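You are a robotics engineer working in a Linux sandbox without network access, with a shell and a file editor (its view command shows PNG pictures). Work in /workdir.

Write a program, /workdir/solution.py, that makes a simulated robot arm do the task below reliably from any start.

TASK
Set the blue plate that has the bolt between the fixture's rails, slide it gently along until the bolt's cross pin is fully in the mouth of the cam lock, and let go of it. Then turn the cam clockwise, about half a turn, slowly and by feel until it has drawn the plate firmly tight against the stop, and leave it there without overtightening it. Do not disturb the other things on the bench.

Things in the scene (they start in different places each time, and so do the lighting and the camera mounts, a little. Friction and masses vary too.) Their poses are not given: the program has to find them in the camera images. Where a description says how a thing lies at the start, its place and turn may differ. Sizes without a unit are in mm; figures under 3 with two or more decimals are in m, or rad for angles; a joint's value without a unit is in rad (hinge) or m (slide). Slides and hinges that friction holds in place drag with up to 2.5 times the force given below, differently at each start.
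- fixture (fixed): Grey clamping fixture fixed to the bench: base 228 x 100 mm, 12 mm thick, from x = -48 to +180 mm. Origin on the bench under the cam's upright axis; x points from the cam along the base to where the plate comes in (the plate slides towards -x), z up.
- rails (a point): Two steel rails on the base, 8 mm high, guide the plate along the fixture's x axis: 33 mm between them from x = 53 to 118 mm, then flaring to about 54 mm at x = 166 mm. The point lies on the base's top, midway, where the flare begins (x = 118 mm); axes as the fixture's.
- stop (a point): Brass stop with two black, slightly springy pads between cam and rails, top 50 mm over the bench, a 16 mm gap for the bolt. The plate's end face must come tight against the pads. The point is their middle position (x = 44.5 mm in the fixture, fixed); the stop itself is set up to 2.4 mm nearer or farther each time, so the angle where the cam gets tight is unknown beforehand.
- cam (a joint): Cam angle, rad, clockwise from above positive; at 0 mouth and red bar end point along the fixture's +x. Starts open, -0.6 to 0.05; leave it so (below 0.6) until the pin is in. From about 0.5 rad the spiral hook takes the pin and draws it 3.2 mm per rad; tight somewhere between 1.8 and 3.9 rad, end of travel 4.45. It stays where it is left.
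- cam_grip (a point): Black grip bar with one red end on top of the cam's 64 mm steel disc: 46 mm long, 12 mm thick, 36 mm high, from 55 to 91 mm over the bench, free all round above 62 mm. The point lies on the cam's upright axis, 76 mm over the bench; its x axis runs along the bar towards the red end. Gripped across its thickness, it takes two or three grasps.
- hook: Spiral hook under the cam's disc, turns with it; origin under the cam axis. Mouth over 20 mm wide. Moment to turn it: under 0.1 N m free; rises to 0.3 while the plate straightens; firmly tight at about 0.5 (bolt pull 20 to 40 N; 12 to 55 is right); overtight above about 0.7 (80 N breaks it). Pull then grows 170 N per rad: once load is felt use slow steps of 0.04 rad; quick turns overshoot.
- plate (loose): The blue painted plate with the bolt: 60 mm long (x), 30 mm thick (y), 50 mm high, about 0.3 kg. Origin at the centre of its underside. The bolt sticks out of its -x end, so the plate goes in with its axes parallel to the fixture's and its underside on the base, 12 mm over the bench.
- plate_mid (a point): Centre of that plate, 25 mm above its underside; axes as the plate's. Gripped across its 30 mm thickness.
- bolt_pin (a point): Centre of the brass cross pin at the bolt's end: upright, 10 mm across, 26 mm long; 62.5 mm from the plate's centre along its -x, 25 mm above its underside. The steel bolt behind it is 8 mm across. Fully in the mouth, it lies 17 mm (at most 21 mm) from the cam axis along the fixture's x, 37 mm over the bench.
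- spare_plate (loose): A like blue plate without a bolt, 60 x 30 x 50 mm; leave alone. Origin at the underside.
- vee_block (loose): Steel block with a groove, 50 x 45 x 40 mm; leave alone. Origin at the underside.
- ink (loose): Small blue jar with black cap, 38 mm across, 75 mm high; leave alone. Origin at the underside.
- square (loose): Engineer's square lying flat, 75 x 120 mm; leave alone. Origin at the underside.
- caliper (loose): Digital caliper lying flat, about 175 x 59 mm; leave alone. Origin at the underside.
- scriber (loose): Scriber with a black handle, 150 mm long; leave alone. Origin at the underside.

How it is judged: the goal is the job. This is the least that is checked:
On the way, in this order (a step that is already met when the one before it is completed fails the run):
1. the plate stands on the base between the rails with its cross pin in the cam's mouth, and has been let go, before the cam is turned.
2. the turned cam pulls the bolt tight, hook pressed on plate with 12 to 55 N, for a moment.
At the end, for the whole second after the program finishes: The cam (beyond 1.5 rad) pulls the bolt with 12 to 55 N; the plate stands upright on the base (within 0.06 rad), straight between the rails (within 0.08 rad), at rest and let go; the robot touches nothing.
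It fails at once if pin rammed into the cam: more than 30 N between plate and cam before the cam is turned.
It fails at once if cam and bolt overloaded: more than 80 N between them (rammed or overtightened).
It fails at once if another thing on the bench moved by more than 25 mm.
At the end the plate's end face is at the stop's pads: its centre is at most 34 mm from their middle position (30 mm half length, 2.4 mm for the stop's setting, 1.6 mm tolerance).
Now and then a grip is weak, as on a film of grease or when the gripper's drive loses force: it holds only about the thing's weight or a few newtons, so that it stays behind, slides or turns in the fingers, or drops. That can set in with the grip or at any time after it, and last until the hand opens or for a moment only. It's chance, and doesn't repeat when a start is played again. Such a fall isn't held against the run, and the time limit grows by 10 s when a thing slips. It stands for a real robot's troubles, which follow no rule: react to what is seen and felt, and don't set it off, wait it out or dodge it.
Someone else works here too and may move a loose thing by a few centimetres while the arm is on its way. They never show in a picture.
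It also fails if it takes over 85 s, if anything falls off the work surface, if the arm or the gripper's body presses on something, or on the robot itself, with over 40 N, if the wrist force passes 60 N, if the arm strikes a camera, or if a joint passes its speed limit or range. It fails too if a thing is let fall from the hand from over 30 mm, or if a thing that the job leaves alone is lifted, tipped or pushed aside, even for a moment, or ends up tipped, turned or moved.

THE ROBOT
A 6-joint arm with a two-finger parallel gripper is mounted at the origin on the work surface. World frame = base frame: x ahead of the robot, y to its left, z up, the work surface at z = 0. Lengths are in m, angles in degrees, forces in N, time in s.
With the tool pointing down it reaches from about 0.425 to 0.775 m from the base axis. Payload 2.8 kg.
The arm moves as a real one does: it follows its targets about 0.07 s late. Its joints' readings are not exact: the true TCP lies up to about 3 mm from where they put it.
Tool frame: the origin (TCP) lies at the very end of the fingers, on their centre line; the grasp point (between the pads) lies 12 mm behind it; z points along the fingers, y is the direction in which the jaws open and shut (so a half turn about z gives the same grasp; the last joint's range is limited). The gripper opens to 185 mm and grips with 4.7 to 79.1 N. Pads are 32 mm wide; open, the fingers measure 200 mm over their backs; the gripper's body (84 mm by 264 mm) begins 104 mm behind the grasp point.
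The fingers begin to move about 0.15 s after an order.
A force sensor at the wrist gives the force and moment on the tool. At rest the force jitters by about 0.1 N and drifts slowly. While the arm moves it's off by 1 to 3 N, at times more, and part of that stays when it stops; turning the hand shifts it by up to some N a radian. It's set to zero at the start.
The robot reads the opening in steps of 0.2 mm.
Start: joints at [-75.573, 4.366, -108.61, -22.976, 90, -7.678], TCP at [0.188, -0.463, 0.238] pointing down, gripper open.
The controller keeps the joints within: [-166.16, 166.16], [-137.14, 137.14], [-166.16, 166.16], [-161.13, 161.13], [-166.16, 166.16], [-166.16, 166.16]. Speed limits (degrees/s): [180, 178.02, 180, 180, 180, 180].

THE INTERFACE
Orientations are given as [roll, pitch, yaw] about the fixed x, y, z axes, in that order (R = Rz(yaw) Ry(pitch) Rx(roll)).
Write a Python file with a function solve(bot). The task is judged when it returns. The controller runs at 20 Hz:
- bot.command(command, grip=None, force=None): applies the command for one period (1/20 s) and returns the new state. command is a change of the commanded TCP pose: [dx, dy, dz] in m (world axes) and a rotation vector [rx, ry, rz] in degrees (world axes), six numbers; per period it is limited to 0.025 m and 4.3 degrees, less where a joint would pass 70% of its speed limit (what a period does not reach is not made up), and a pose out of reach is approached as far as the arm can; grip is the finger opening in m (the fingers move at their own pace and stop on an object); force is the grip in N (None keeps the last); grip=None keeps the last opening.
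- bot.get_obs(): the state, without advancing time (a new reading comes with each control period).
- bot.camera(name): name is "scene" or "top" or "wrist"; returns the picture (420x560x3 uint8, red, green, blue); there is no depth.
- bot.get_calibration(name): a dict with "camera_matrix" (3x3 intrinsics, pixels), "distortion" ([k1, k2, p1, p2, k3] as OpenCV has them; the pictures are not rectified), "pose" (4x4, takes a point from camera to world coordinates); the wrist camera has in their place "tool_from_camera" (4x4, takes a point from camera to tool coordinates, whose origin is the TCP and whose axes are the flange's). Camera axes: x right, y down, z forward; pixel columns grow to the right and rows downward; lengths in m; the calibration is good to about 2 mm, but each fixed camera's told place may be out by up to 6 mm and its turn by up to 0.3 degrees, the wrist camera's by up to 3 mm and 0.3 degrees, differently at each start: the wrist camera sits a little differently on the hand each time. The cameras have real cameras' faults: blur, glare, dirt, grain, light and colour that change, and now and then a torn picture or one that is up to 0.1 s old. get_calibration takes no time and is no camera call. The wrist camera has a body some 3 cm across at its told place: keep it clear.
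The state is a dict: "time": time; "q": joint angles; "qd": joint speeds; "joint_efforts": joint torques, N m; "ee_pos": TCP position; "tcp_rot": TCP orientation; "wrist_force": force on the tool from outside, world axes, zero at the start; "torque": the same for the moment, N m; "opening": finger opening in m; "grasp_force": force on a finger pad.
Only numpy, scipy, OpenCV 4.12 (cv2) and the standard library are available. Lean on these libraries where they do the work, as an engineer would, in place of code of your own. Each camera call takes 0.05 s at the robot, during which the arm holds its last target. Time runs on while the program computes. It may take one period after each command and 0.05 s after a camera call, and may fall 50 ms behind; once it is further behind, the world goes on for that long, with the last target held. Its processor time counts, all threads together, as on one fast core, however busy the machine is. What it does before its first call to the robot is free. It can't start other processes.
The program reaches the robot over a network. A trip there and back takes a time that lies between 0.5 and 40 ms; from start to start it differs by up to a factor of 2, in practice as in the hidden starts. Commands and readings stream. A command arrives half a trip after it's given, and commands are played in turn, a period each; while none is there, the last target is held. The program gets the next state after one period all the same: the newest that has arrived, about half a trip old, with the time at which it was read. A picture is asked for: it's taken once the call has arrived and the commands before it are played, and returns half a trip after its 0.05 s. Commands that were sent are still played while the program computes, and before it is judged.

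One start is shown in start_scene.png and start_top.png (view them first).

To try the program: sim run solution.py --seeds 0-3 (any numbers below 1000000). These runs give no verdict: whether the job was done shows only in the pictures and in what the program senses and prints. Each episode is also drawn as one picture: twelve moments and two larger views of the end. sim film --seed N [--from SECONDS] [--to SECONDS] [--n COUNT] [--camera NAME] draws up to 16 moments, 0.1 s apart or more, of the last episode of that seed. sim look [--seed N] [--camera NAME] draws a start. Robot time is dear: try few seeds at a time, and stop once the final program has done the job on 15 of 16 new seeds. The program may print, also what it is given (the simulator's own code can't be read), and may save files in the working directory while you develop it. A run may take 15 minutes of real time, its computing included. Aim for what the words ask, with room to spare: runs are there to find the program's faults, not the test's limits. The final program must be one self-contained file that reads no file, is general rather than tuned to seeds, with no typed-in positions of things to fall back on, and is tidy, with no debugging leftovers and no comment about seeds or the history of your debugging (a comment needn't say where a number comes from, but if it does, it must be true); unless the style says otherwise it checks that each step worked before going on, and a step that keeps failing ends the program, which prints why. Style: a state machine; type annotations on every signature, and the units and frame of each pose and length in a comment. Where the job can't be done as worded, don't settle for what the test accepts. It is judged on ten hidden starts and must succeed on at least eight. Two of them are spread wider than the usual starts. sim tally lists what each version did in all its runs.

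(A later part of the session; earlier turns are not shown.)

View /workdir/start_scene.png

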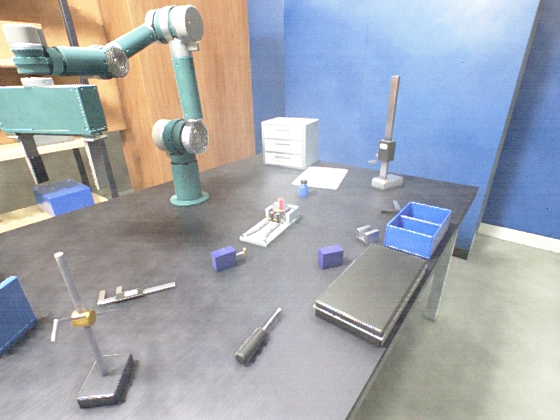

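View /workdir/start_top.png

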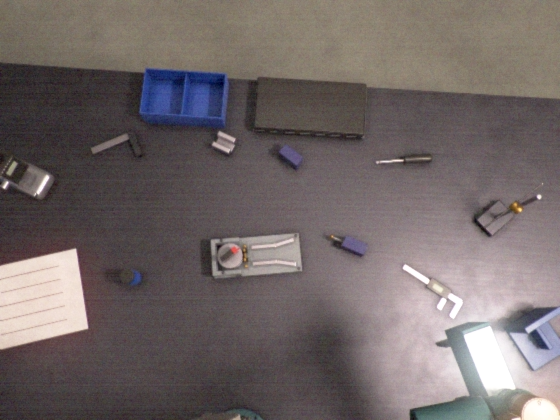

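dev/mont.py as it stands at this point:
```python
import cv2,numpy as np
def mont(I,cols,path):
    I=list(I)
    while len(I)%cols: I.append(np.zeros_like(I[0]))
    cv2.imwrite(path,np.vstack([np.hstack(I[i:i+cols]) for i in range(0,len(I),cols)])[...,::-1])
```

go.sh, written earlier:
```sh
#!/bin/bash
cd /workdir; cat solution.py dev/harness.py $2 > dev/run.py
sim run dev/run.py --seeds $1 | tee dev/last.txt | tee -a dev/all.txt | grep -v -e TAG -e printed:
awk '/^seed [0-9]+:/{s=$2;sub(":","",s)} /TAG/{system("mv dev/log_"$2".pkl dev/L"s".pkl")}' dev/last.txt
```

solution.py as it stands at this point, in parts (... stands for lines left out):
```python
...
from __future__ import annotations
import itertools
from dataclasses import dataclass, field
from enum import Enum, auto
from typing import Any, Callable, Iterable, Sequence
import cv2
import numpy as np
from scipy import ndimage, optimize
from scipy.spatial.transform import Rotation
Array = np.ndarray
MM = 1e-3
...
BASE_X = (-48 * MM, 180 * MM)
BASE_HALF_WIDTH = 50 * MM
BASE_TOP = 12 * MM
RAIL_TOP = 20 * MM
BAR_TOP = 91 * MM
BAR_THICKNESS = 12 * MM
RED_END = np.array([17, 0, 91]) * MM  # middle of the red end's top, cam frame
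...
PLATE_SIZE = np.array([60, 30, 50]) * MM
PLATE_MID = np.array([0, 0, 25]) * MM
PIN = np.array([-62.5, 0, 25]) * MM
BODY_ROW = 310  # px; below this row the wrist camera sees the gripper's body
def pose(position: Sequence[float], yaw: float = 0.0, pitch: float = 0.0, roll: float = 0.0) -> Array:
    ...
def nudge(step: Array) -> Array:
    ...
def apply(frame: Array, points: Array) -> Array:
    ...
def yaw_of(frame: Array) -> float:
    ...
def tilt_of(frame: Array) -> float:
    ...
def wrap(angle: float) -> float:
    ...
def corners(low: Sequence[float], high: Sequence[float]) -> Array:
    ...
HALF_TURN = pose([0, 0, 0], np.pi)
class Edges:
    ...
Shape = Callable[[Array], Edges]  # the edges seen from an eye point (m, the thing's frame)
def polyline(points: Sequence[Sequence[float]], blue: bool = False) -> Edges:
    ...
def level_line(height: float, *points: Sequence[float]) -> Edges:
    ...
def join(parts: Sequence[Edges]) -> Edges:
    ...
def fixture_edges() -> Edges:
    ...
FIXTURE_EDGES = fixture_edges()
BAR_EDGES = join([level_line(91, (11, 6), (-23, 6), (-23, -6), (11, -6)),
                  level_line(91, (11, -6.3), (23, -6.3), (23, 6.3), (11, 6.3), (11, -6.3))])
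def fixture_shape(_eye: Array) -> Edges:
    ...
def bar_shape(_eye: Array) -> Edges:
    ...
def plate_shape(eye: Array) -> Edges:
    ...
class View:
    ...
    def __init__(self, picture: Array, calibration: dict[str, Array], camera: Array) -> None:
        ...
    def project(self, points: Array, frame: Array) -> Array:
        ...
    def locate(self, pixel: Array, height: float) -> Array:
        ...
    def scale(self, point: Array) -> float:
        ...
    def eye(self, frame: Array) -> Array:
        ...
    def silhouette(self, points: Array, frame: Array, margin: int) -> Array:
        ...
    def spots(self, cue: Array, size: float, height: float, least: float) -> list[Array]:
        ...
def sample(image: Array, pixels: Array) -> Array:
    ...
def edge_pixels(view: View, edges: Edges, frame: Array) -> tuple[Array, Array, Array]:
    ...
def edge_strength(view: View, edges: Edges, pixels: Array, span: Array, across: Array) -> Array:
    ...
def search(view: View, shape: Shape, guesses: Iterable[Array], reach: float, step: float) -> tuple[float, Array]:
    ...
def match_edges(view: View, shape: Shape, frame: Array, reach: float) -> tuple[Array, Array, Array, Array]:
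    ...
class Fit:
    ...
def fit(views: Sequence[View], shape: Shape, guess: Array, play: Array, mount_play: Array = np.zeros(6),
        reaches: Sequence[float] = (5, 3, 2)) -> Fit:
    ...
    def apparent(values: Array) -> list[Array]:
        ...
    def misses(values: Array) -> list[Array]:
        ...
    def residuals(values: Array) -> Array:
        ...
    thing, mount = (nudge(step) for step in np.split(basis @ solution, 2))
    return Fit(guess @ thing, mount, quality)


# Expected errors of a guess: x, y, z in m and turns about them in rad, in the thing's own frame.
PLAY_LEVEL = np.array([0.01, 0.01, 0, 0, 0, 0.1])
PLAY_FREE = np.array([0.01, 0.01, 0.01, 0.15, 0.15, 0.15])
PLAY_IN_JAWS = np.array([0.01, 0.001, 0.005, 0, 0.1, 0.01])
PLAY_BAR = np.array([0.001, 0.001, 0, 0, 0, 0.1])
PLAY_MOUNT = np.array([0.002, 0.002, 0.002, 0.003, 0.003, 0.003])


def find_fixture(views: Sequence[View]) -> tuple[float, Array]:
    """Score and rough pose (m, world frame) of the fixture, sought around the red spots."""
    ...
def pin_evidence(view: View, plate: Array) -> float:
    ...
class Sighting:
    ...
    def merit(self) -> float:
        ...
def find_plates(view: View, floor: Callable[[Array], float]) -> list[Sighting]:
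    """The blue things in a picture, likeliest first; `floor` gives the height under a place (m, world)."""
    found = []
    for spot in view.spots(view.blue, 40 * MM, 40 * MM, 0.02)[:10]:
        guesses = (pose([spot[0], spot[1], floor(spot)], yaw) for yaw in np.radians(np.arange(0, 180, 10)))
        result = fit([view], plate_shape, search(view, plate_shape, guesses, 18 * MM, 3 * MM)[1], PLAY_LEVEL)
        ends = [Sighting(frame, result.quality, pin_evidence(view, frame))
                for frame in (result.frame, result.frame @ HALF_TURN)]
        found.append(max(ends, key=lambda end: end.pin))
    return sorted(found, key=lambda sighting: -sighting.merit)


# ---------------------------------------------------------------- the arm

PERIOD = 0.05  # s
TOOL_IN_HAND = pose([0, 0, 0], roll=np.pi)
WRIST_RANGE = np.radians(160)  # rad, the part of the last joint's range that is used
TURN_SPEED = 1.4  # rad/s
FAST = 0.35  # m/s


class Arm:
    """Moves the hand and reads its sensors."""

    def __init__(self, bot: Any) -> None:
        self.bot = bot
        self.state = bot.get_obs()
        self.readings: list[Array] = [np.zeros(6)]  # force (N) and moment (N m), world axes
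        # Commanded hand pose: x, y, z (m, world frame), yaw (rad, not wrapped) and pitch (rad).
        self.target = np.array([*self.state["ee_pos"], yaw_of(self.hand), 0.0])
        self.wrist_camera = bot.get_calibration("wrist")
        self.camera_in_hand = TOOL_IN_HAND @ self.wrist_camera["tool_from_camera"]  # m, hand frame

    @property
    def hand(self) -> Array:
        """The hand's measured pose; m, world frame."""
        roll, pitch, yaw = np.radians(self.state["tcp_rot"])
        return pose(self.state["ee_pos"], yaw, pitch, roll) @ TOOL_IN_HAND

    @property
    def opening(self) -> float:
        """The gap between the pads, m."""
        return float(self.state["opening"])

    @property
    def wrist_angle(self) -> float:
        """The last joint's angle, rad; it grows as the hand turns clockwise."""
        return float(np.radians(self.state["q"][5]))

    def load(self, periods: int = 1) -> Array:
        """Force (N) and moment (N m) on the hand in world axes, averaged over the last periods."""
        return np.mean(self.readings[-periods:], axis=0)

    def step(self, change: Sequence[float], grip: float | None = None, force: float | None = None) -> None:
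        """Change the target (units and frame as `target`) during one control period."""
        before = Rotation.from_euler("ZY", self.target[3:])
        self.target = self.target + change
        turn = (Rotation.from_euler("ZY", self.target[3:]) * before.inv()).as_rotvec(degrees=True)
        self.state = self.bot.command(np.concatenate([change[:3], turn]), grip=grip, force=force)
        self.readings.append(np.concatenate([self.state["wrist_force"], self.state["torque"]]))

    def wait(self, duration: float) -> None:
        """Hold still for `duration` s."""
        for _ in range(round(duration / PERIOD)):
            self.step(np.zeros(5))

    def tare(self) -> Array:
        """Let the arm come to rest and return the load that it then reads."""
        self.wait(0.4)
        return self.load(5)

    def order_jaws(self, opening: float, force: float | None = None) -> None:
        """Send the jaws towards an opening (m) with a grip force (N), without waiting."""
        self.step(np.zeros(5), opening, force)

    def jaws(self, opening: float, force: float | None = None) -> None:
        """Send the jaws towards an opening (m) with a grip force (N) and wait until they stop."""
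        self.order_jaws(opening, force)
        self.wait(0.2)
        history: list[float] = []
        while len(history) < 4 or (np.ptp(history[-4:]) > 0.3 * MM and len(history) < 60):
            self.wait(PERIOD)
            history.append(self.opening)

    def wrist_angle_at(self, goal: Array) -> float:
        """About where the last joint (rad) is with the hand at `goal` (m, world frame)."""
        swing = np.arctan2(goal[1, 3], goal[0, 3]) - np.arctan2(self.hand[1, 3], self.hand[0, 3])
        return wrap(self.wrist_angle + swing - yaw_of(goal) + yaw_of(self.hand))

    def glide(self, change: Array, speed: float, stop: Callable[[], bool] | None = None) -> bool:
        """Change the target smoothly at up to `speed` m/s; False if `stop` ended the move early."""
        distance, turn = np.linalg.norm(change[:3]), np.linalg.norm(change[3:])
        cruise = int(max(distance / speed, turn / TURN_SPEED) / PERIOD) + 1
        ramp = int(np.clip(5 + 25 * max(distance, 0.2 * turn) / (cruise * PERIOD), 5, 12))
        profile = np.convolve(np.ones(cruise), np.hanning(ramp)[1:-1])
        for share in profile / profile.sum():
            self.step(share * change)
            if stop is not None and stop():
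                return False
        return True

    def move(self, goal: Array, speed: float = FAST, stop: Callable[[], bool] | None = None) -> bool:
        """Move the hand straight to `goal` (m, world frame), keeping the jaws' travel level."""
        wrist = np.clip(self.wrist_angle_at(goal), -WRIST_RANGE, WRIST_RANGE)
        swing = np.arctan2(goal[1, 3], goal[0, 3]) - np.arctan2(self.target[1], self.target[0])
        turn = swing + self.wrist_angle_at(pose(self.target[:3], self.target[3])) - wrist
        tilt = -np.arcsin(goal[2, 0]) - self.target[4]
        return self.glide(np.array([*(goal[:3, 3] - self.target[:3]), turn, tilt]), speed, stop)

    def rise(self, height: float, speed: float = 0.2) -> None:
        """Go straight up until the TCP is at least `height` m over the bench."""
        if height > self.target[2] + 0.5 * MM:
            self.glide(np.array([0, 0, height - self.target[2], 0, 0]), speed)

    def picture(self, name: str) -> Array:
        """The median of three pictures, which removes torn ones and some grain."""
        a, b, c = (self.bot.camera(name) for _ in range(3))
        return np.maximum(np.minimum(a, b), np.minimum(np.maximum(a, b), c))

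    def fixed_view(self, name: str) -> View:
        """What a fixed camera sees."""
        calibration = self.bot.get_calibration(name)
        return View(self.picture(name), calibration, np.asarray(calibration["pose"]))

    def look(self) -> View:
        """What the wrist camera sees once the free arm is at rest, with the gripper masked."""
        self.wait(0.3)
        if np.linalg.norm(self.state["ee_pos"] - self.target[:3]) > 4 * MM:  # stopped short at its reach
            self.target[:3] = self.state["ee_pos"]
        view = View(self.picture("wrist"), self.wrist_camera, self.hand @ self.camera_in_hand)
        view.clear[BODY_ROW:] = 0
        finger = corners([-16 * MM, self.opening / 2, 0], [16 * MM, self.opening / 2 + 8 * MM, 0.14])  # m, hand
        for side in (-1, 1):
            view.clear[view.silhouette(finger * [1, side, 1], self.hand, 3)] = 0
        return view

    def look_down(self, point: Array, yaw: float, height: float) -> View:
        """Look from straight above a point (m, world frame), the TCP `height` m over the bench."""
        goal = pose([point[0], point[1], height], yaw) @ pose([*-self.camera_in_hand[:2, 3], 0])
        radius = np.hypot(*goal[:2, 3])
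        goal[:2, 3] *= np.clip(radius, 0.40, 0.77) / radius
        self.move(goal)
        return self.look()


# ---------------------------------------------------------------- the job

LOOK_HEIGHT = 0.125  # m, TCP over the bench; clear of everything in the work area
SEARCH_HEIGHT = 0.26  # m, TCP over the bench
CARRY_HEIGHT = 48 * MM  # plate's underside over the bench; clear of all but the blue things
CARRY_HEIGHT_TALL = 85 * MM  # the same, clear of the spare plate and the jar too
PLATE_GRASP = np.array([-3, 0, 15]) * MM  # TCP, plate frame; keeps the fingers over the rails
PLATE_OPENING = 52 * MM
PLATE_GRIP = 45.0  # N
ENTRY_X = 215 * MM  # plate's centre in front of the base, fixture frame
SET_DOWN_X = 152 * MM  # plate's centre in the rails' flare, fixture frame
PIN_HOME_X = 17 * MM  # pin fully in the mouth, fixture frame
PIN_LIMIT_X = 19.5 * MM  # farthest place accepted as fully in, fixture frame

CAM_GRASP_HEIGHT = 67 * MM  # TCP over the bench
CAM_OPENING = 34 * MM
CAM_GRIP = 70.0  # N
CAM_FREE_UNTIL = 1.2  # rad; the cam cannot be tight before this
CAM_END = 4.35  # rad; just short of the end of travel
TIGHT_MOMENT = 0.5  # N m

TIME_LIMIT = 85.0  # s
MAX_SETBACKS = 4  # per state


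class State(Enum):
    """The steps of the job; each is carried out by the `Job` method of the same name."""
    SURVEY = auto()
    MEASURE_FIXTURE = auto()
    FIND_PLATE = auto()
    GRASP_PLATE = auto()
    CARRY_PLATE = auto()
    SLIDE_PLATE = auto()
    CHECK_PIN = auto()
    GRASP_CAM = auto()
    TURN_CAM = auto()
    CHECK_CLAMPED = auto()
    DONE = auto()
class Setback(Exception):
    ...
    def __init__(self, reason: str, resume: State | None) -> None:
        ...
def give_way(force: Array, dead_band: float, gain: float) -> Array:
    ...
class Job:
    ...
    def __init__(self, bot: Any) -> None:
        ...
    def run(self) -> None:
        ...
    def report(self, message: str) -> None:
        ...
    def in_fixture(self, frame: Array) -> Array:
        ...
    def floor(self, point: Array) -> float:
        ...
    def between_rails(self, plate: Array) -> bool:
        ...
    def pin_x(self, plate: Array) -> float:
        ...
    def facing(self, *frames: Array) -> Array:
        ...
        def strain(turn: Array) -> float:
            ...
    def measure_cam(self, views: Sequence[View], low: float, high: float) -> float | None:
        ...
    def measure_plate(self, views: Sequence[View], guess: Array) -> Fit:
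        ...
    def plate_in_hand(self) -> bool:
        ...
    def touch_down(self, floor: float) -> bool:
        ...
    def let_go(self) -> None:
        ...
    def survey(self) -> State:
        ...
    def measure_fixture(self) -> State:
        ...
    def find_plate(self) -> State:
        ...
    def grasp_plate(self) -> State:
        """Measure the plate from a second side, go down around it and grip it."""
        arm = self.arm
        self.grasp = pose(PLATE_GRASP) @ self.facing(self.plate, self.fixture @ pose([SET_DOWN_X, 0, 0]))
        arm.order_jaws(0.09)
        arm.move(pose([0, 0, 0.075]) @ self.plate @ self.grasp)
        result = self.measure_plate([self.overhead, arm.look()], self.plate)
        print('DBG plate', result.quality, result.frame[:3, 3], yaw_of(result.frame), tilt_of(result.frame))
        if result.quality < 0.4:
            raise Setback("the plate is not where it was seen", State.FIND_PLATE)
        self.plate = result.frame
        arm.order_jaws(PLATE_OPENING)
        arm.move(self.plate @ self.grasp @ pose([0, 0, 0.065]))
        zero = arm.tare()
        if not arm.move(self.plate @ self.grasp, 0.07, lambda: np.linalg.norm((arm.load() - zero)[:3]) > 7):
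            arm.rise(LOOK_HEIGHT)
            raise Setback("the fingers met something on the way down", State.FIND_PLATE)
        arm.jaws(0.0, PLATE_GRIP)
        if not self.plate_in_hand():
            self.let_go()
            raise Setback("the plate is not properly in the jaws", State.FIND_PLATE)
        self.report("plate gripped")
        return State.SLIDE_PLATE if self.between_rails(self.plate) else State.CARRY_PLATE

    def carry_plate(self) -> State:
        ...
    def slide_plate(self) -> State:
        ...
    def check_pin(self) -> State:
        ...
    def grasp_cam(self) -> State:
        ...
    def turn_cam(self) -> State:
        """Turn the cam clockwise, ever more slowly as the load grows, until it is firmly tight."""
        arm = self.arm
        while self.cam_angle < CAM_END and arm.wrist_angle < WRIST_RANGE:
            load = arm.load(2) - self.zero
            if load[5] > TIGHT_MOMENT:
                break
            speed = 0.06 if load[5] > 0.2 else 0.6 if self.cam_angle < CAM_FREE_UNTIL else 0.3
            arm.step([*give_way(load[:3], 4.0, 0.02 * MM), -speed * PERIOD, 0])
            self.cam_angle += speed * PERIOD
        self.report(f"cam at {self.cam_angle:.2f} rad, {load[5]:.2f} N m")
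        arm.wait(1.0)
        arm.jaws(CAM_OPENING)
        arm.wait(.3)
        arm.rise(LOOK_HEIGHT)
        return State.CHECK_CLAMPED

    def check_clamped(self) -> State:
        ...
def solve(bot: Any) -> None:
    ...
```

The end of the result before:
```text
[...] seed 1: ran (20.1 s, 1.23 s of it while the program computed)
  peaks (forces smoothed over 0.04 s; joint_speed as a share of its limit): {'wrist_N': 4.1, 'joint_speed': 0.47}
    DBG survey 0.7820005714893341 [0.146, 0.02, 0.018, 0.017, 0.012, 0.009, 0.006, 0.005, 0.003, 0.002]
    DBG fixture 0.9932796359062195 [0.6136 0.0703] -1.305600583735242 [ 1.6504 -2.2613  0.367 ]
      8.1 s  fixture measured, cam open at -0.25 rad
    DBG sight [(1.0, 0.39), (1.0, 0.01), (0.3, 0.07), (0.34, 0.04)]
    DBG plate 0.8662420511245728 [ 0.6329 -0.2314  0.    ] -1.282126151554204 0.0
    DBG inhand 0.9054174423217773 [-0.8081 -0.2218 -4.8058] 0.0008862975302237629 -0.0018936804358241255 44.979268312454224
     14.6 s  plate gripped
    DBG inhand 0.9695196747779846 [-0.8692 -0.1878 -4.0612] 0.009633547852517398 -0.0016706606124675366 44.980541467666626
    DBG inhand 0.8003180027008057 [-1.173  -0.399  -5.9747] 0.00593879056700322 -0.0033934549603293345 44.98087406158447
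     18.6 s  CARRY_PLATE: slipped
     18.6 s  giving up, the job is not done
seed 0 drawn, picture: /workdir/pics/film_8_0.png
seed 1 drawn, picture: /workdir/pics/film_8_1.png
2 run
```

```bash
cd /workdir/dev; cat > lg.py <<'E'
import sys,pickle; sys.path.insert(0,'..')
from solution import *
from mont import mont
np.set_printoptions(precision=3,suppress=True,linewidth=170)
def load(s):
    L=pickle.load(open(f'L{s}.pkl','rb')); V=[]
    for t,n,p,c,cam,cl in L['views']:
        v=View(p,c,cam); v.clear=cl; v.t=t; v.n=n; V.append(v)
    L['V']=V; return L
def hand(L,t):
    o=min((x[3] for x in L['obs']),key=lambda o:abs(o['time']-t)); r=np.radians(o['tcp_rot']); return pose(o['ee_pos'],r[2],r[1],r[0])@TOOL_IN_HAND
def draw(v,items,c=None,z=2,w=140):
    im=cv2.resize(v.picture,None,fx=z,fy=z,interpolation=cv2.INTER_CUBIC)
    for sh,f in items:
        e=sh(v.eye(f)); P=v.project((e.start+e.end)/2,f)
        for p,k in zip(P,sample(v.clear,P)): cv2.circle(im,tuple(np.rint(((p+.5)*z-.5)*16).astype(int)),20,(0,255,0) if k else (255,0,0),-1,cv2.LINE_AA,4)
    if c is None: return im
    return cv2.getRectSubPix(im,(2*w*z,2*w*z),tuple(v.project(c,np.eye(4))[0]*z))
def table(L,t0,t1,k=1):
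    A=L['fixture'][:3,:3]; Fi=np.linalg.inv(L['fixture'])
    for c,g,f,o in [x for x in L['obs'] if t0<=x[3]['time']<=t1][::k]:
        print('%.2f'%o['time'],(apply(Fi,o['ee_pos'])*1e3).round(1),'%.3f'%np.radians(o['tcp_rot'][2]),(o['wrist_force']@A).round(1),(o['torque']@A).round(3),'%.1f %.1f'%(o['opening']*1e3,o['grasp_force']))
E
python3 -c "
from lg import *
O=[]
for s in (0,1):
    L=load(s)
    for v in L['V'][-3:]:
        f=hand(L,v.t)@pose(-PLATE_GRASP); O.append(draw(v,[(plate_shape,f)],apply(f,[-.01,0,.03]),3,100))
mont(O,3,'m.png'); table(L,12,19,2)
import matplotlib"
```

View /workdir/dev/m.png

```text
12.00 [294.8 -61.1  90.6] -1.271 [ 0.4  0.1 -0.1] [0.006 0.001 0.01 ] 87.9 0.0
12.10 [295.7 -60.1  91. ] -1.274 [0.  0.6 0.6] [ 0.025 -0.019 -0.004] 72.6 0.0
12.20 [295.6 -59.7  87.2] -1.279 [-0.3  0.1  0.5] [ 0.002 -0.011 -0.012] 56.1 0.0
12.30 [294.2 -60.7  82. ] -1.281 [-0.2  0.1 -0.3] [-0.014  0.006  0.012] 52.5 0.0
12.40 [293.9 -60.7  81.1] -1.282 [ 0.3 -0.   0.2] [ 0.008 -0.004  0.004] 52.0 0.0
12.50 [293.9 -60.5  81.3] -1.282 [-0.1 -0.1  0.3] [ 0.002 -0.005  0.005] 52.0 0.0
12.60 [293.9 -60.4  81.3] -1.282 [ 0.  -0.1  0.4] [ 0.003  0.001 -0.005] 52.0 0.0
12.70 [293.9 -60.4  81.3] -1.282 [-0.1 -0.2  0.5] [-0.023  0.008 -0.006] 52.0 0.0
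12.80 [294.1 -60.1  80.6] -1.282 [-0.  -0.1  1. ] [-0.009  0.009 -0.005] 52.0 0.0
12.90 [294.2 -60.1  75.5] -1.282 [0.  0.9 0.7] [ 0.007 -0.011 -0.008] 52.0 0.0
13.00 [293.6 -60.7  67.1] -1.282 [ 0.6 -0.3  0.4] [-0.003  0.015 -0.006] 52.0 0.0
13.10 [293.4 -60.9  59.6] -1.282 [-0.4 -0.2  0. ] [ 0.002  0.003 -0.01 ] 52.0 0.0
13.20 [293.6 -60.7  53.1] -1.282 [-0.1 -0.2  0.6] [-0.009 -0.006 -0.015] 52.0 0.0
13.30 [293.7 -60.6  46.5] -1.282 [-0.4  0.3  0.3] [-0.007 -0.017  0.004] 52.0 0.0
13.40 [293.7 -60.6  39.7] -1.282 [ 0.2 -0.1  0.1] [-0.006  0.004 -0.01 ] 52.0 0.0
13.50 [293.7 -60.6  32.9] -1.282 [-0.2 -0.3  0.3] [ 0.011 -0.019 -0.003] 52.0 0.0
13.60 [293.7 -60.6  26.1] -1.282 [ 0.3 -0.2  0. ] [-0.003  0.006 -0.012] 52.0 0.0
13.70 [293.6 -60.7  19.3] -1.282 [ 0.1 -0.1 -0.7] [ 0.012 -0.004 -0.012] 52.0 0.0
13.80 [293.2 -61.2  14.7] -1.282 [ 0.2  0.1 -1. ] [0.001 0.009 0.012] 52.0 0.0
13.90 [293.4 -61.   14.5] -1.282 [-0.2  0.1 -0.1] [ 0.013 -0.002 -0.003] 52.0 0.0
14.00 [293.4 -61.   14.5] -1.282 [-0.1  0.2 -0. ] [0.013 0.008 0.007] 43.0 0.0
14.10 [293.4 -61.   14.5] -1.282 [-1.2 -0.7  2.3] [-0.156  0.346 -0.009] 29.9 45.0
14.20 [293.4 -61.   14.5] -1.282 [-0.3 -0.2  0.5] [-0.114  0.035 -0.001] 29.9 45.0
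14.30 [293.4 -61.   14.6] -1.282 [-0.3 -0.2  0.6] [-0.106  0.087 -0.006] 29.9 45.0
14.40 [293.4 -61.   14.6] -1.282 [-0.3 -0.2  0.6] [-0.107  0.075 -0.004] 29.9 45.0
14.50 [293.4 -61.   14.5] -1.282 [-0.4 -0.2  0.5] [-0.102  0.081 -0.001] 29.9 45.0
14.80 [293.5 -60.9  15.1] -1.282 [-0.2  0.1 -3.1] [ 0.018 -0.009  0.01 ] 29.9 45.0
14.90 [293.8 -60.5  16.4] -1.282 [ 0.3  0.5 -3.3] [ 0.055 -0.068 -0.   ] 29.9 45.0
15.00 [292.8 -61.6  20.9] -1.282 [ 0.5  0.2 -3.8] [0.    0.004 0.016] 29.9 45.0
15.10 [292.3 -62.2  30.3] -1.282 [ 0.4 -0.8 -3.2] [-0.03   0.009 -0.005] 29.9 45.0
15.20 [293.3 -61.1  42. ] -1.282 [ 0.4 -0.1 -3.5] [ 0.017 -0.022  0.007] 29.9 45.0
15.30 [293.7 -60.6  52.3] -1.282 [-0.4 -0.2 -3.3] [ 0.005 -0.008  0.012] 29.9 45.0
15.40 [293.6 -60.7  61.7] -1.282 [-0.   0.2 -2.9] [-0.004  0.     0.004] 29.9 45.0
15.50 [293.9 -60.4  70.7] -1.282 [ 0.   0.1 -2.6] [-0.018 -0.003  0.003] 29.9 45.0
15.60 [294.4 -59.8  75.5] -1.282 [ 0.2 -0.2 -1.9] [ 0.014 -0.032  0.005] 29.9 45.0
15.70 [294.1 -60.1  75.3] -1.282 [ 0.2 -0.1 -3.2] [-0.001 -0.006 -0.004] 29.9 45.0
15.80 [294.1 -60.1  75.3] -1.282 [-0.1 -0.1 -3.3] [ 0.002  0.    -0.005] 29.9 45.0
16.10 [294.1 -60.1  75.2] -1.282 [-0.  -0.1 -3.1] [-0.004 -0.012  0.001] 29.9 45.0
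16.20 [293.6 -59.8  75.2] -1.284 [ 0.7 -1.  -2.7] [-0.048 -0.122  0.   ] 29.9 45.0
16.30 [288.4 -56.4  74.4] -1.287 [ 0.8 -0.8 -3. ] [-0.095 -0.151  0.002] 29.9 45.0
16.40 [277.  -49.   73.4] -1.289 [-0.  -0.4 -3.2] [-0.044 -0.032 -0.01 ] 29.9 45.0
16.50 [264.5 -39.5  73.4] -1.290 [ 0.  -0.3 -3.2] [0.007 0.016 0.003] 29.9 45.0
16.60 [252.6 -30.3  73.7] -1.293 [-0.1 -0.1 -3.2] [ 0.023  0.009 -0.002] 29.9 45.0
16.70 [241.1 -21.6  73.7] -1.296 [-0.1 -0.  -3.1] [-0.001 -0.011  0.007] 29.9 45.0
16.80 [229.6 -13.   73.7] -1.300 [-0.2 -0.1 -3. ] [0.016 0.005 0.002] 29.9 45.0
16.90 [218.9  -4.9  73.7] -1.303 [-0.5  0.8 -3.2] [ 0.059  0.087 -0.   ] 29.9 45.0
17.00 [212.4  -0.   73.7] -1.303 [-1.1  0.7 -2.7] [0.113 0.135 0.001] 29.9 45.0
17.10 [211.5   0.6  73.7] -1.304 [ 0.4 -0.3 -2.9] [-0.031 -0.062 -0.003] 29.9 45.0
17.20 [210.2   0.7  73.3] -1.307 [ 1.7  0.3 -2.8] [ 0.042 -0.233 -0.002] 29.9 45.0
17.30 [200.6  -0.1  71.8] -1.309 [ 1.5  0.1 -3.7] [ 0.014 -0.142  0.02 ] 29.9 45.0
17.40 [185.5  -0.6  71.9] -1.307 [ 0.5 -0.4 -3.7] [-0.011 -0.    -0.008] 29.9 45.0
17.50 [170.5  -0.2  73. ] -1.305 [-0.2  0.2 -3.3] [0.007 0.025 0.016] 29.9 45.0
17.60 [157.2   0.1  73.6] -1.304 [-1.1 -0.2 -2.7] [ 0.007  0.112 -0.011] 29.9 45.0
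17.70 [149.2   0.1  73.7] -1.303 [-1.8  0.2 -3.4] [-0.003  0.166 -0.004] 29.9 45.0
17.80 [148.3   0.3  73.9] -1.304 [ 0.2 -0.6 -3.3] [-0.059 -0.049 -0.006] 29.9 45.0
17.90 [149.2   2.1  74.3] -1.304 [ 0.   0.4 -1.1] [ 0.02  -0.022 -0.005] 29.9 45.0
18.00 [149.1   2.   67.1] -1.304 [-0.1  0.2 -2.2] [ 0.019  0.012 -0.003] 29.9 45.0
18.10 [148.4   0.6  56.7] -1.304 [ 0.2  0.3 -3.3] [-0.027  0.002  0.012] 29.9 45.0
18.20 [148.3   0.2  48.3] -1.304 [ 0.1  0.3 -2.9] [ 0.012 -0.027 -0.001] 29.9 45.0
18.30 [148.1  -0.   41.6] -1.304 [-0.1  0.3 -3.8] [ 0.015 -0.017  0.005] 29.9 45.0
18.40 [148.3  -0.4  39.3] -1.304 [ 0.  -0.  -3.7] [-0.01  -0.002 -0.002] 29.9 45.0
18.50 [148.8  -0.3  39.5] -1.305 [-0.1 -0.4 -2.8] [ 0.002 -0.005 -0.007] 29.9 45.0
18.60 [149.   -0.4  39.5] -1.305 [-0.1 -0.3 -3. ] [ 0.002 -0.006 -0.003] 29.9 45.0
Traceback (most recent call last):
  File "<string>", line 9, in <module>
    import matplotlib
ModuleNotFoundError: No module named 'matplotlib'
```

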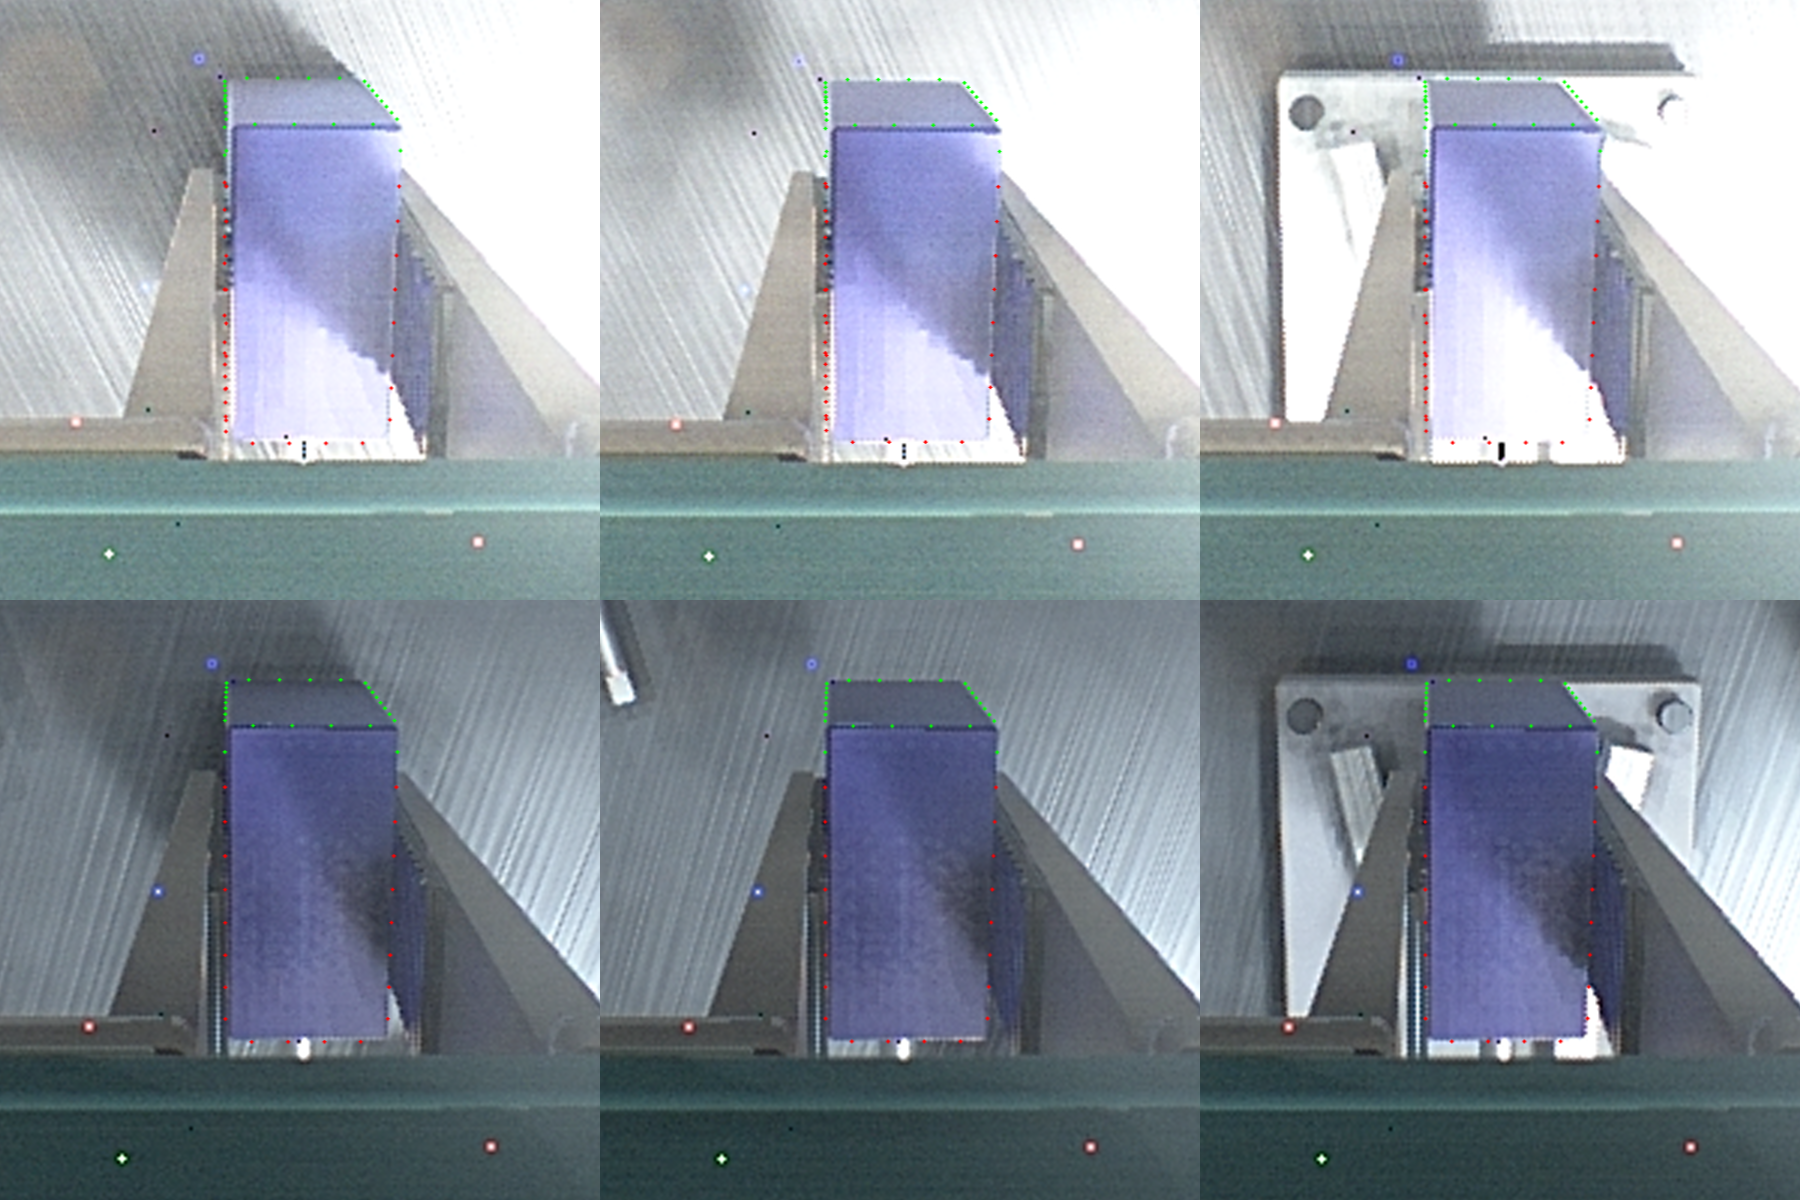

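```bash
cd /workdir; python3 - <<'E'
s=open('solution.py').read()
s=s.replace("PLAY_IN_JAWS = np.array([0.01, 0.001, 0.005, 0, 0.1, 0.01])","PLAY_IN_JAWS = np.array([0.01, 0.001, 0, 0, 0.1, 0])")
s=s.replace("PLATE_GRIP = 45.0","PLATE_GRIP = 35.0")
open('solution.py','w').write(s)
E
dev/go.sh 0-1; cd dev; python3 -c "
from lg import *
L=load(1); print(L['states']); S=dict((n,t) for t,n in L['states']); table(L,S['SLIDE_PLATE']-1,S['CHECK_PIN']-.5,2);print(); table(L,S['TURN_CAM']-1.6,S['CHECK_CLAMPED'],3)"
```

```text
seed 0: ran (51.8 s, 1.54 s of it while the program computed)
  peaks (forces smoothed over 0.04 s; joint_speed as a share of its limit): {'wrist_N': 30.58, 'joint_speed': 0.46}
    DBG survey 0.7287426590919495 [0.184, 0.015, 0.008, 0.008, 0.005, 0.004, 0.003, 0.003, 0.003, 0.002]
    DBG fixture 0.7714824676513672 [0.4597 0.0752] -1.864154212984529 [-1.2595 -2.2077  1.8921]
      7.8 s  fixture measured, cam open at -0.24 rad
    DBG sight [(0.96, 0.27), (0.27, 0.0)]
    DBG plate 0.8742004632949829 [ 0.5325 -0.188   0.    ] -2.009763712174861 0.0
    DBG inhand 0.8895636200904846 [-0.6475  0.2001 -0.0081] 0.02541603122408524 -2.1270895175375126e-17 34.99100625514984
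     14.2 s  plate gripped
    DBG inhand 0.7114105820655823 [-0.3008 -0.4773 -0.0029] 0.015138733119154394 1.9079027563281454e-17 34.99180555343628
    DBG inhand 0.7229772210121155 [-0.3055 -0.5574 -0.0033] 0.016193518483091945 1.266959660490687e-17 34.991835951805115
     20.4 s  plate set down between the rails
    DBG slide 0.07248446665084876 [ 7.5382 -4.9991  4.4676]
    DBG seated 0.7371589541435242 [0.1481 0.0002 0.012 ] -0.029223542889010176
     23.0 s  CHECK_PIN: the pin is not seen fully in the mouth
    DBG sight [(0.92, 0.22)]
    DBG plate 0.7072620987892151 [ 0.417  -0.0668  0.012 ] -1.898330525183208 1.4901161193847656e-08
    DBG inhand 0.6752372980117798 [ 0.3089 -0.6101 -0.0021] 0.013069159856708498 1.1989288327930698e-17 34.93689715862274
     28.5 s  plate gripped
    DBG slide 0.015243284358243167 [ 4.5568  0.4677 -3.5027]
    DBG seated 0.9518508911132812 [0.0859 0.0022 0.0151] -0.009521873138988782
     32.7 s  CHECK_PIN: the pin is not seen fully in the mouth
    DBG sight [(0.88, 0.25)]
    DBG plate 0.7014331221580505 [ 0.4335 -0.0128  0.012 ] -1.8942277555577625 1.4901161193847656e-08
    DBG inhand 0.7484257817268372 [-0.4858  0.235  -0.0003] 0.005132983780823141 -5.126504621688812e-17 34.98632848262787
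     38.2 s  plate gripped
    DBG slide 0.007523547818736889 [ 4.4014 -3.0748  2.1658]
    DBG seated 0.7632946372032166 [0.0855 0.0012 0.012 ] -0.00024899813308612833
     41.3 s  CHECK_PIN: the pin is not seen fully in the mouth
    DBG sight [(0.85, 0.23)]
    DBG plate 0.726895809173584 [ 0.4356 -0.0065  0.012 ] -1.8873398351407107 1.4901161193847656e-08
    DBG inhand 0.6798950433731079 [-0.1209  0.1608 -0.0004] 0.005890476819759594 -1.440729628965639e-16 34.99720573425293
     46.9 s  plate gripped
    DBG slide 0.002710146048647402 [ 4.0189 -3.7736  2.2508]
    DBG seated 0.9204721450805664 [0.0758 0.002  0.0141] 0.0018962131006118046
     50.1 s  CHECK_PIN: the pin is not seen fully in the mouth
     50.1 s  giving up, the job is not done
seed 1: ran (51.26 s, 2.27 s of it while the program computed)
  peaks (forces smoothed over 0.04 s; joint_speed as a share of its limit): {'wrist_N': 13.48, 'joint_speed': 0.47}
    DBG survey 0.7820005714893341 [0.146, 0.02, 0.018, 0.017, 0.012, 0.009, 0.006, 0.005, 0.003, 0.002]
    DBG fixture 0.9928938746452332 [0.6136 0.0704] -1.3061902956567055 [ 1.4943 -2.1859  0.3095]
      8.0 s  fixture measured, cam open at -0.25 rad
    DBG sight [(1.0, 0.37), (0.96, 0.01), (0.3, 0.07), (0.31, 0.04)]
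    DBG plate 0.8681879043579102 [ 0.633  -0.2314  0.    ] -1.280382514761221 0.0
    DBG inhand 0.8867301940917969 [-0.6582 -0.0751 -0.0035] 0.01666837162088922 4.799255923068856e-17 34.9813038110733
     14.4 s  plate gripped
    DBG inhand 0.8786415457725525 [-0.8881 -0.199  -0.0031] 0.01562692294407342 1.2155450574837082e-17 34.98221039772034
    DBG inhand 0.6382914185523987 [ 0.2551 -0.4989 -0.    ] 0.000725795230084417 5.881056104993668e-18 34.98238563537598
     20.3 s  plate set down between the rails
    DBG slide 0.07272477766821982 [ 4.1671  2.0926 -1.4583]
    DBG seated 0.7962450981140137 [ 0.148  -0.0004  0.012 ] -0.034545260952381154
     22.9 s  CHECK_PIN: the pin is not seen fully in the mouth
    DBG sight [(0.88, 0.44), (0.85, 0.01), (0.53, 0.04), (0.56, 0.0), (0.32, 0.04)]
    DBG plate 0.8738422393798828 [ 0.652  -0.0735  0.012 ] -1.312541034574649 0.0
    DBG inhand 0.7765153646469116 [ 0.0213 -0.5311 -0.001 ] 0.008932330501378321 -5.428763465724144e-17 34.991666078567505
     28.6 s  plate gripped
    DBG slide 0.017625811847126457 [ 7.1334  1.0221 -3.4144]
    DBG seated 0.808621346950531 [ 0.094 -0.     0.012] -0.025419575700351308
     32.6 s  CHECK_PIN: the pin is not seen fully in the mouth
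    DBG sight [(1.0, 0.38), (0.31, 0.18), (0.31, 0.01), (0.3, 0.0)]
    DBG plate 0.7967841625213623 [ 0.6379 -0.0214  0.012 ] -1.2995693215633681 0.0
    DBG inhand 0.7649275064468384 [-0.4122 -0.0095 -0.0002] 0.0035804218972468947 8.992188274321935e-18 34.91239249706268
     38.4 s  plate gripped
    DBG slide 0.0155898220094291 [ 6.2198 -3.7552 -1.0933]
    DBG seated 0.9057624936103821 [0.0924 0.0003 0.012 ] 0.025169216442772306
     41.2 s  CHECK_PIN: the pin is not seen fully in the mouth
    DBG sight [(1.0, 0.27), (0.41, 0.01), (0.32, 0.03), (0.27, 0.02), (0.27, 0.0)]
    DBG plate 0.7825298309326172 [ 0.6378 -0.0193  0.012 ] -1.2940336909395336 0.0
    DBG inhand 0.7050953507423401 [-0.3872 -0.4245 -0.0002] 0.0037583123452933527 -1.3324670876414259e-17 34.98984932899475
     46.8 s  plate gripped
    DBG slide 0.012195733119255286 [ 4.2204 -1.4702  0.4396]
    DBG seated 0.8657366633415222 [0.089  0.0007 0.012 ] 0.031365871946449346
     49.7 s  CHECK_PIN: the pin is not seen fully in the mouth
     49.7 s  giving up, the job is not done
seed 0 drawn, picture: /workdir/pics/film_10_0.png
seed 1 drawn, picture: /workdir/pics/film_10_1.png
2 run
[(0.0, 'SURVEY'), (0.9333, 'MEASURE_FIXTURE'), (8.625, 'FIND_PLATE'), (10.4083, 'GRASP_PLATE'), (14.65, 'CARRY_PLATE'), (20.2917, 'SLIDE_PLATE'), (22.5917, 'CHECK_PIN'), (23.1583, 'FIND_PLATE'), (24.5833, 'GRASP_PLATE'), (28.775, 'SLIDE_PLATE'), (32.325, 'CHECK_PIN'), (32.9167, 'FIND_PLATE'), (34.3167, 'GRASP_PLATE'), (38.6167, 'SLIDE_PLATE'), (40.9167, 'CHECK_PIN'), (41.4167, 'FIND_PLATE'), (42.775, 'GRASP_PLATE'), (47.0417, 'SLIDE_PLATE'), (49.3917, 'CHECK_PIN')]
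46.04 [90.2 -0.6 28.5] -1.294 [ 0.3  0.2 -0.3] [-0.005  0.007 -0.008] 52.0 0.0
46.14 [90.1 -0.9 26.4] -1.294 [-0.2 -0.2 -0.5] [-0.006 -0.002 -0.008] 52.0 0.0
46.24 [90.2 -0.7 26.6] -1.294 [ 0.1 -0.2  0. ] [ 0.012  0.011 -0.005] 49.9 0.0
46.34 [90.2 -0.7 26.6] -1.294 [ 0.1 -0.2  0.1] [ 0.018 -0.008 -0.008] 34.6 0.0
46.44 [90.2 -0.7 26.6] -1.294 [ 0.  -0.6  0.4] [-0.035 -0.048 -0.012] 29.9 35.0
46.54 [90.2 -0.7 26.6] -1.294 [ 0.  -0.6  0.4] [-0.029 -0.03  -0.013] 29.9 35.0
46.64 [90.2 -0.7 26.6] -1.294 [ 0.2 -0.6  0.5] [-0.026 -0.018 -0.016] 29.9 35.0
46.74 [90.2 -0.7 26.5] -1.294 [ 0.1 -0.5  0.5] [-0.028 -0.026  0.007] 29.9 35.0
46.84 [90.1 -0.7 26.6] -1.294 [ 0.2 -0.1 -2.5] [ 0.04  -0.047 -0.005] 29.9 35.0
47.14 [90.2 -0.5 27.3] -1.294 [-0.3 -0.7 -4.4] [-0.099 -0.022  0.029] 29.9 35.0
47.24 [90.3 -0.4 28. ] -1.294 [ -0.1  -0.5 -10.1] [-0.053 -0.412  0.033] 29.9 35.0
47.34 [90.3 -0.5 28.5] -1.294 [  0.6   0.3 -10.5] [ 0.105 -0.57  -0.032] 29.9 35.0
47.44 [90.3 -0.6 28.6] -1.294 [  1.   1. -11.] [ 0.341 -0.701 -0.079] 29.9 35.0
47.54 [90.2 -0.7 28.6] -1.294 [  1.2   1.6 -11.1] [ 0.471 -0.782 -0.121] 29.9 35.0
47.64 [90.2 -0.7 28.7] -1.294 [  1.5   1.6 -11.2] [ 0.446 -0.797 -0.116] 29.9 35.0
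47.74 [90.2 -0.7 28.9] -1.295 [  4.3  -0.6 -11.3] [-0.077 -1.454  0.026] 29.9 35.0
47.84 [88.7 -0.  29.7] -1.296 [  5.5   0.  -10.7] [ 0.019 -1.71   0.012] 29.9 35.0
47.94 [86.2 -0.1 29.8] -1.295 [  4.    0.6 -10.5] [ 0.118 -1.411 -0.013] 29.9 35.0
48.04 [85.6 -0.1 29.7] -1.295 [ 1.   0.4 -9. ] [ 0.048 -0.644 -0.004] 29.9 35.0
48.14 [85.5 -0.2 29.6] -1.295 [ 2.2  1.1 -8.6] [ 0.246 -0.848 -0.052] 29.9 35.0
48.24 [85.   1.  30.7] -1.294 [0.2 0.1 0.7] [ 0.006  0.009 -0.006] 38.7 0.0
48.34 [85.   1.1 30.9] -1.294 [ 0.2 -0.   0.4] [ 0.006 -0.011  0.011] 50.1 0.0
48.44 [85.   1.1 30.9] -1.294 [ 0.1 -0.1  0.4] [-0.003 -0.008 -0.005] 51.8 0.0
48.54 [84.9  0.9 30.7] -1.294 [ 0.  -0.1  0.4] [ 0.    -0.013  0.003] 52.0 0.0
48.64 [84.8  0.6 30.4] -1.294 [ 0.2 -0.2  0.1] [ 0.005  0.001 -0.01 ] 52.0 0.0
48.74 [84.8  0.6 30.6] -1.294 [ 0.1 -0.1 -1. ] [-0.004  0.003  0.004] 52.0 0.0
48.84 [83.9 -1.7 34.4] -1.294 [ 0.2  0.1 -0.9] [ 0.025 -0.017  0.01 ] 52.0 0.0

Traceback (most recent call last):
  File "<string>", line 3, in <module>
    L=load(1); print(L['states']); S=dict((n,t) for t,n in L['states']); table(L,S['SLIDE_PLATE']-1,S['CHECK_PIN']-.5,2);print(); table(L,S['TURN_CAM']-1.6,S['CHECK_CLAMPED'],3)
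                                                                                                                                          ~^^^^^^^^^^^^
KeyError: 'TURN_CAM'
```

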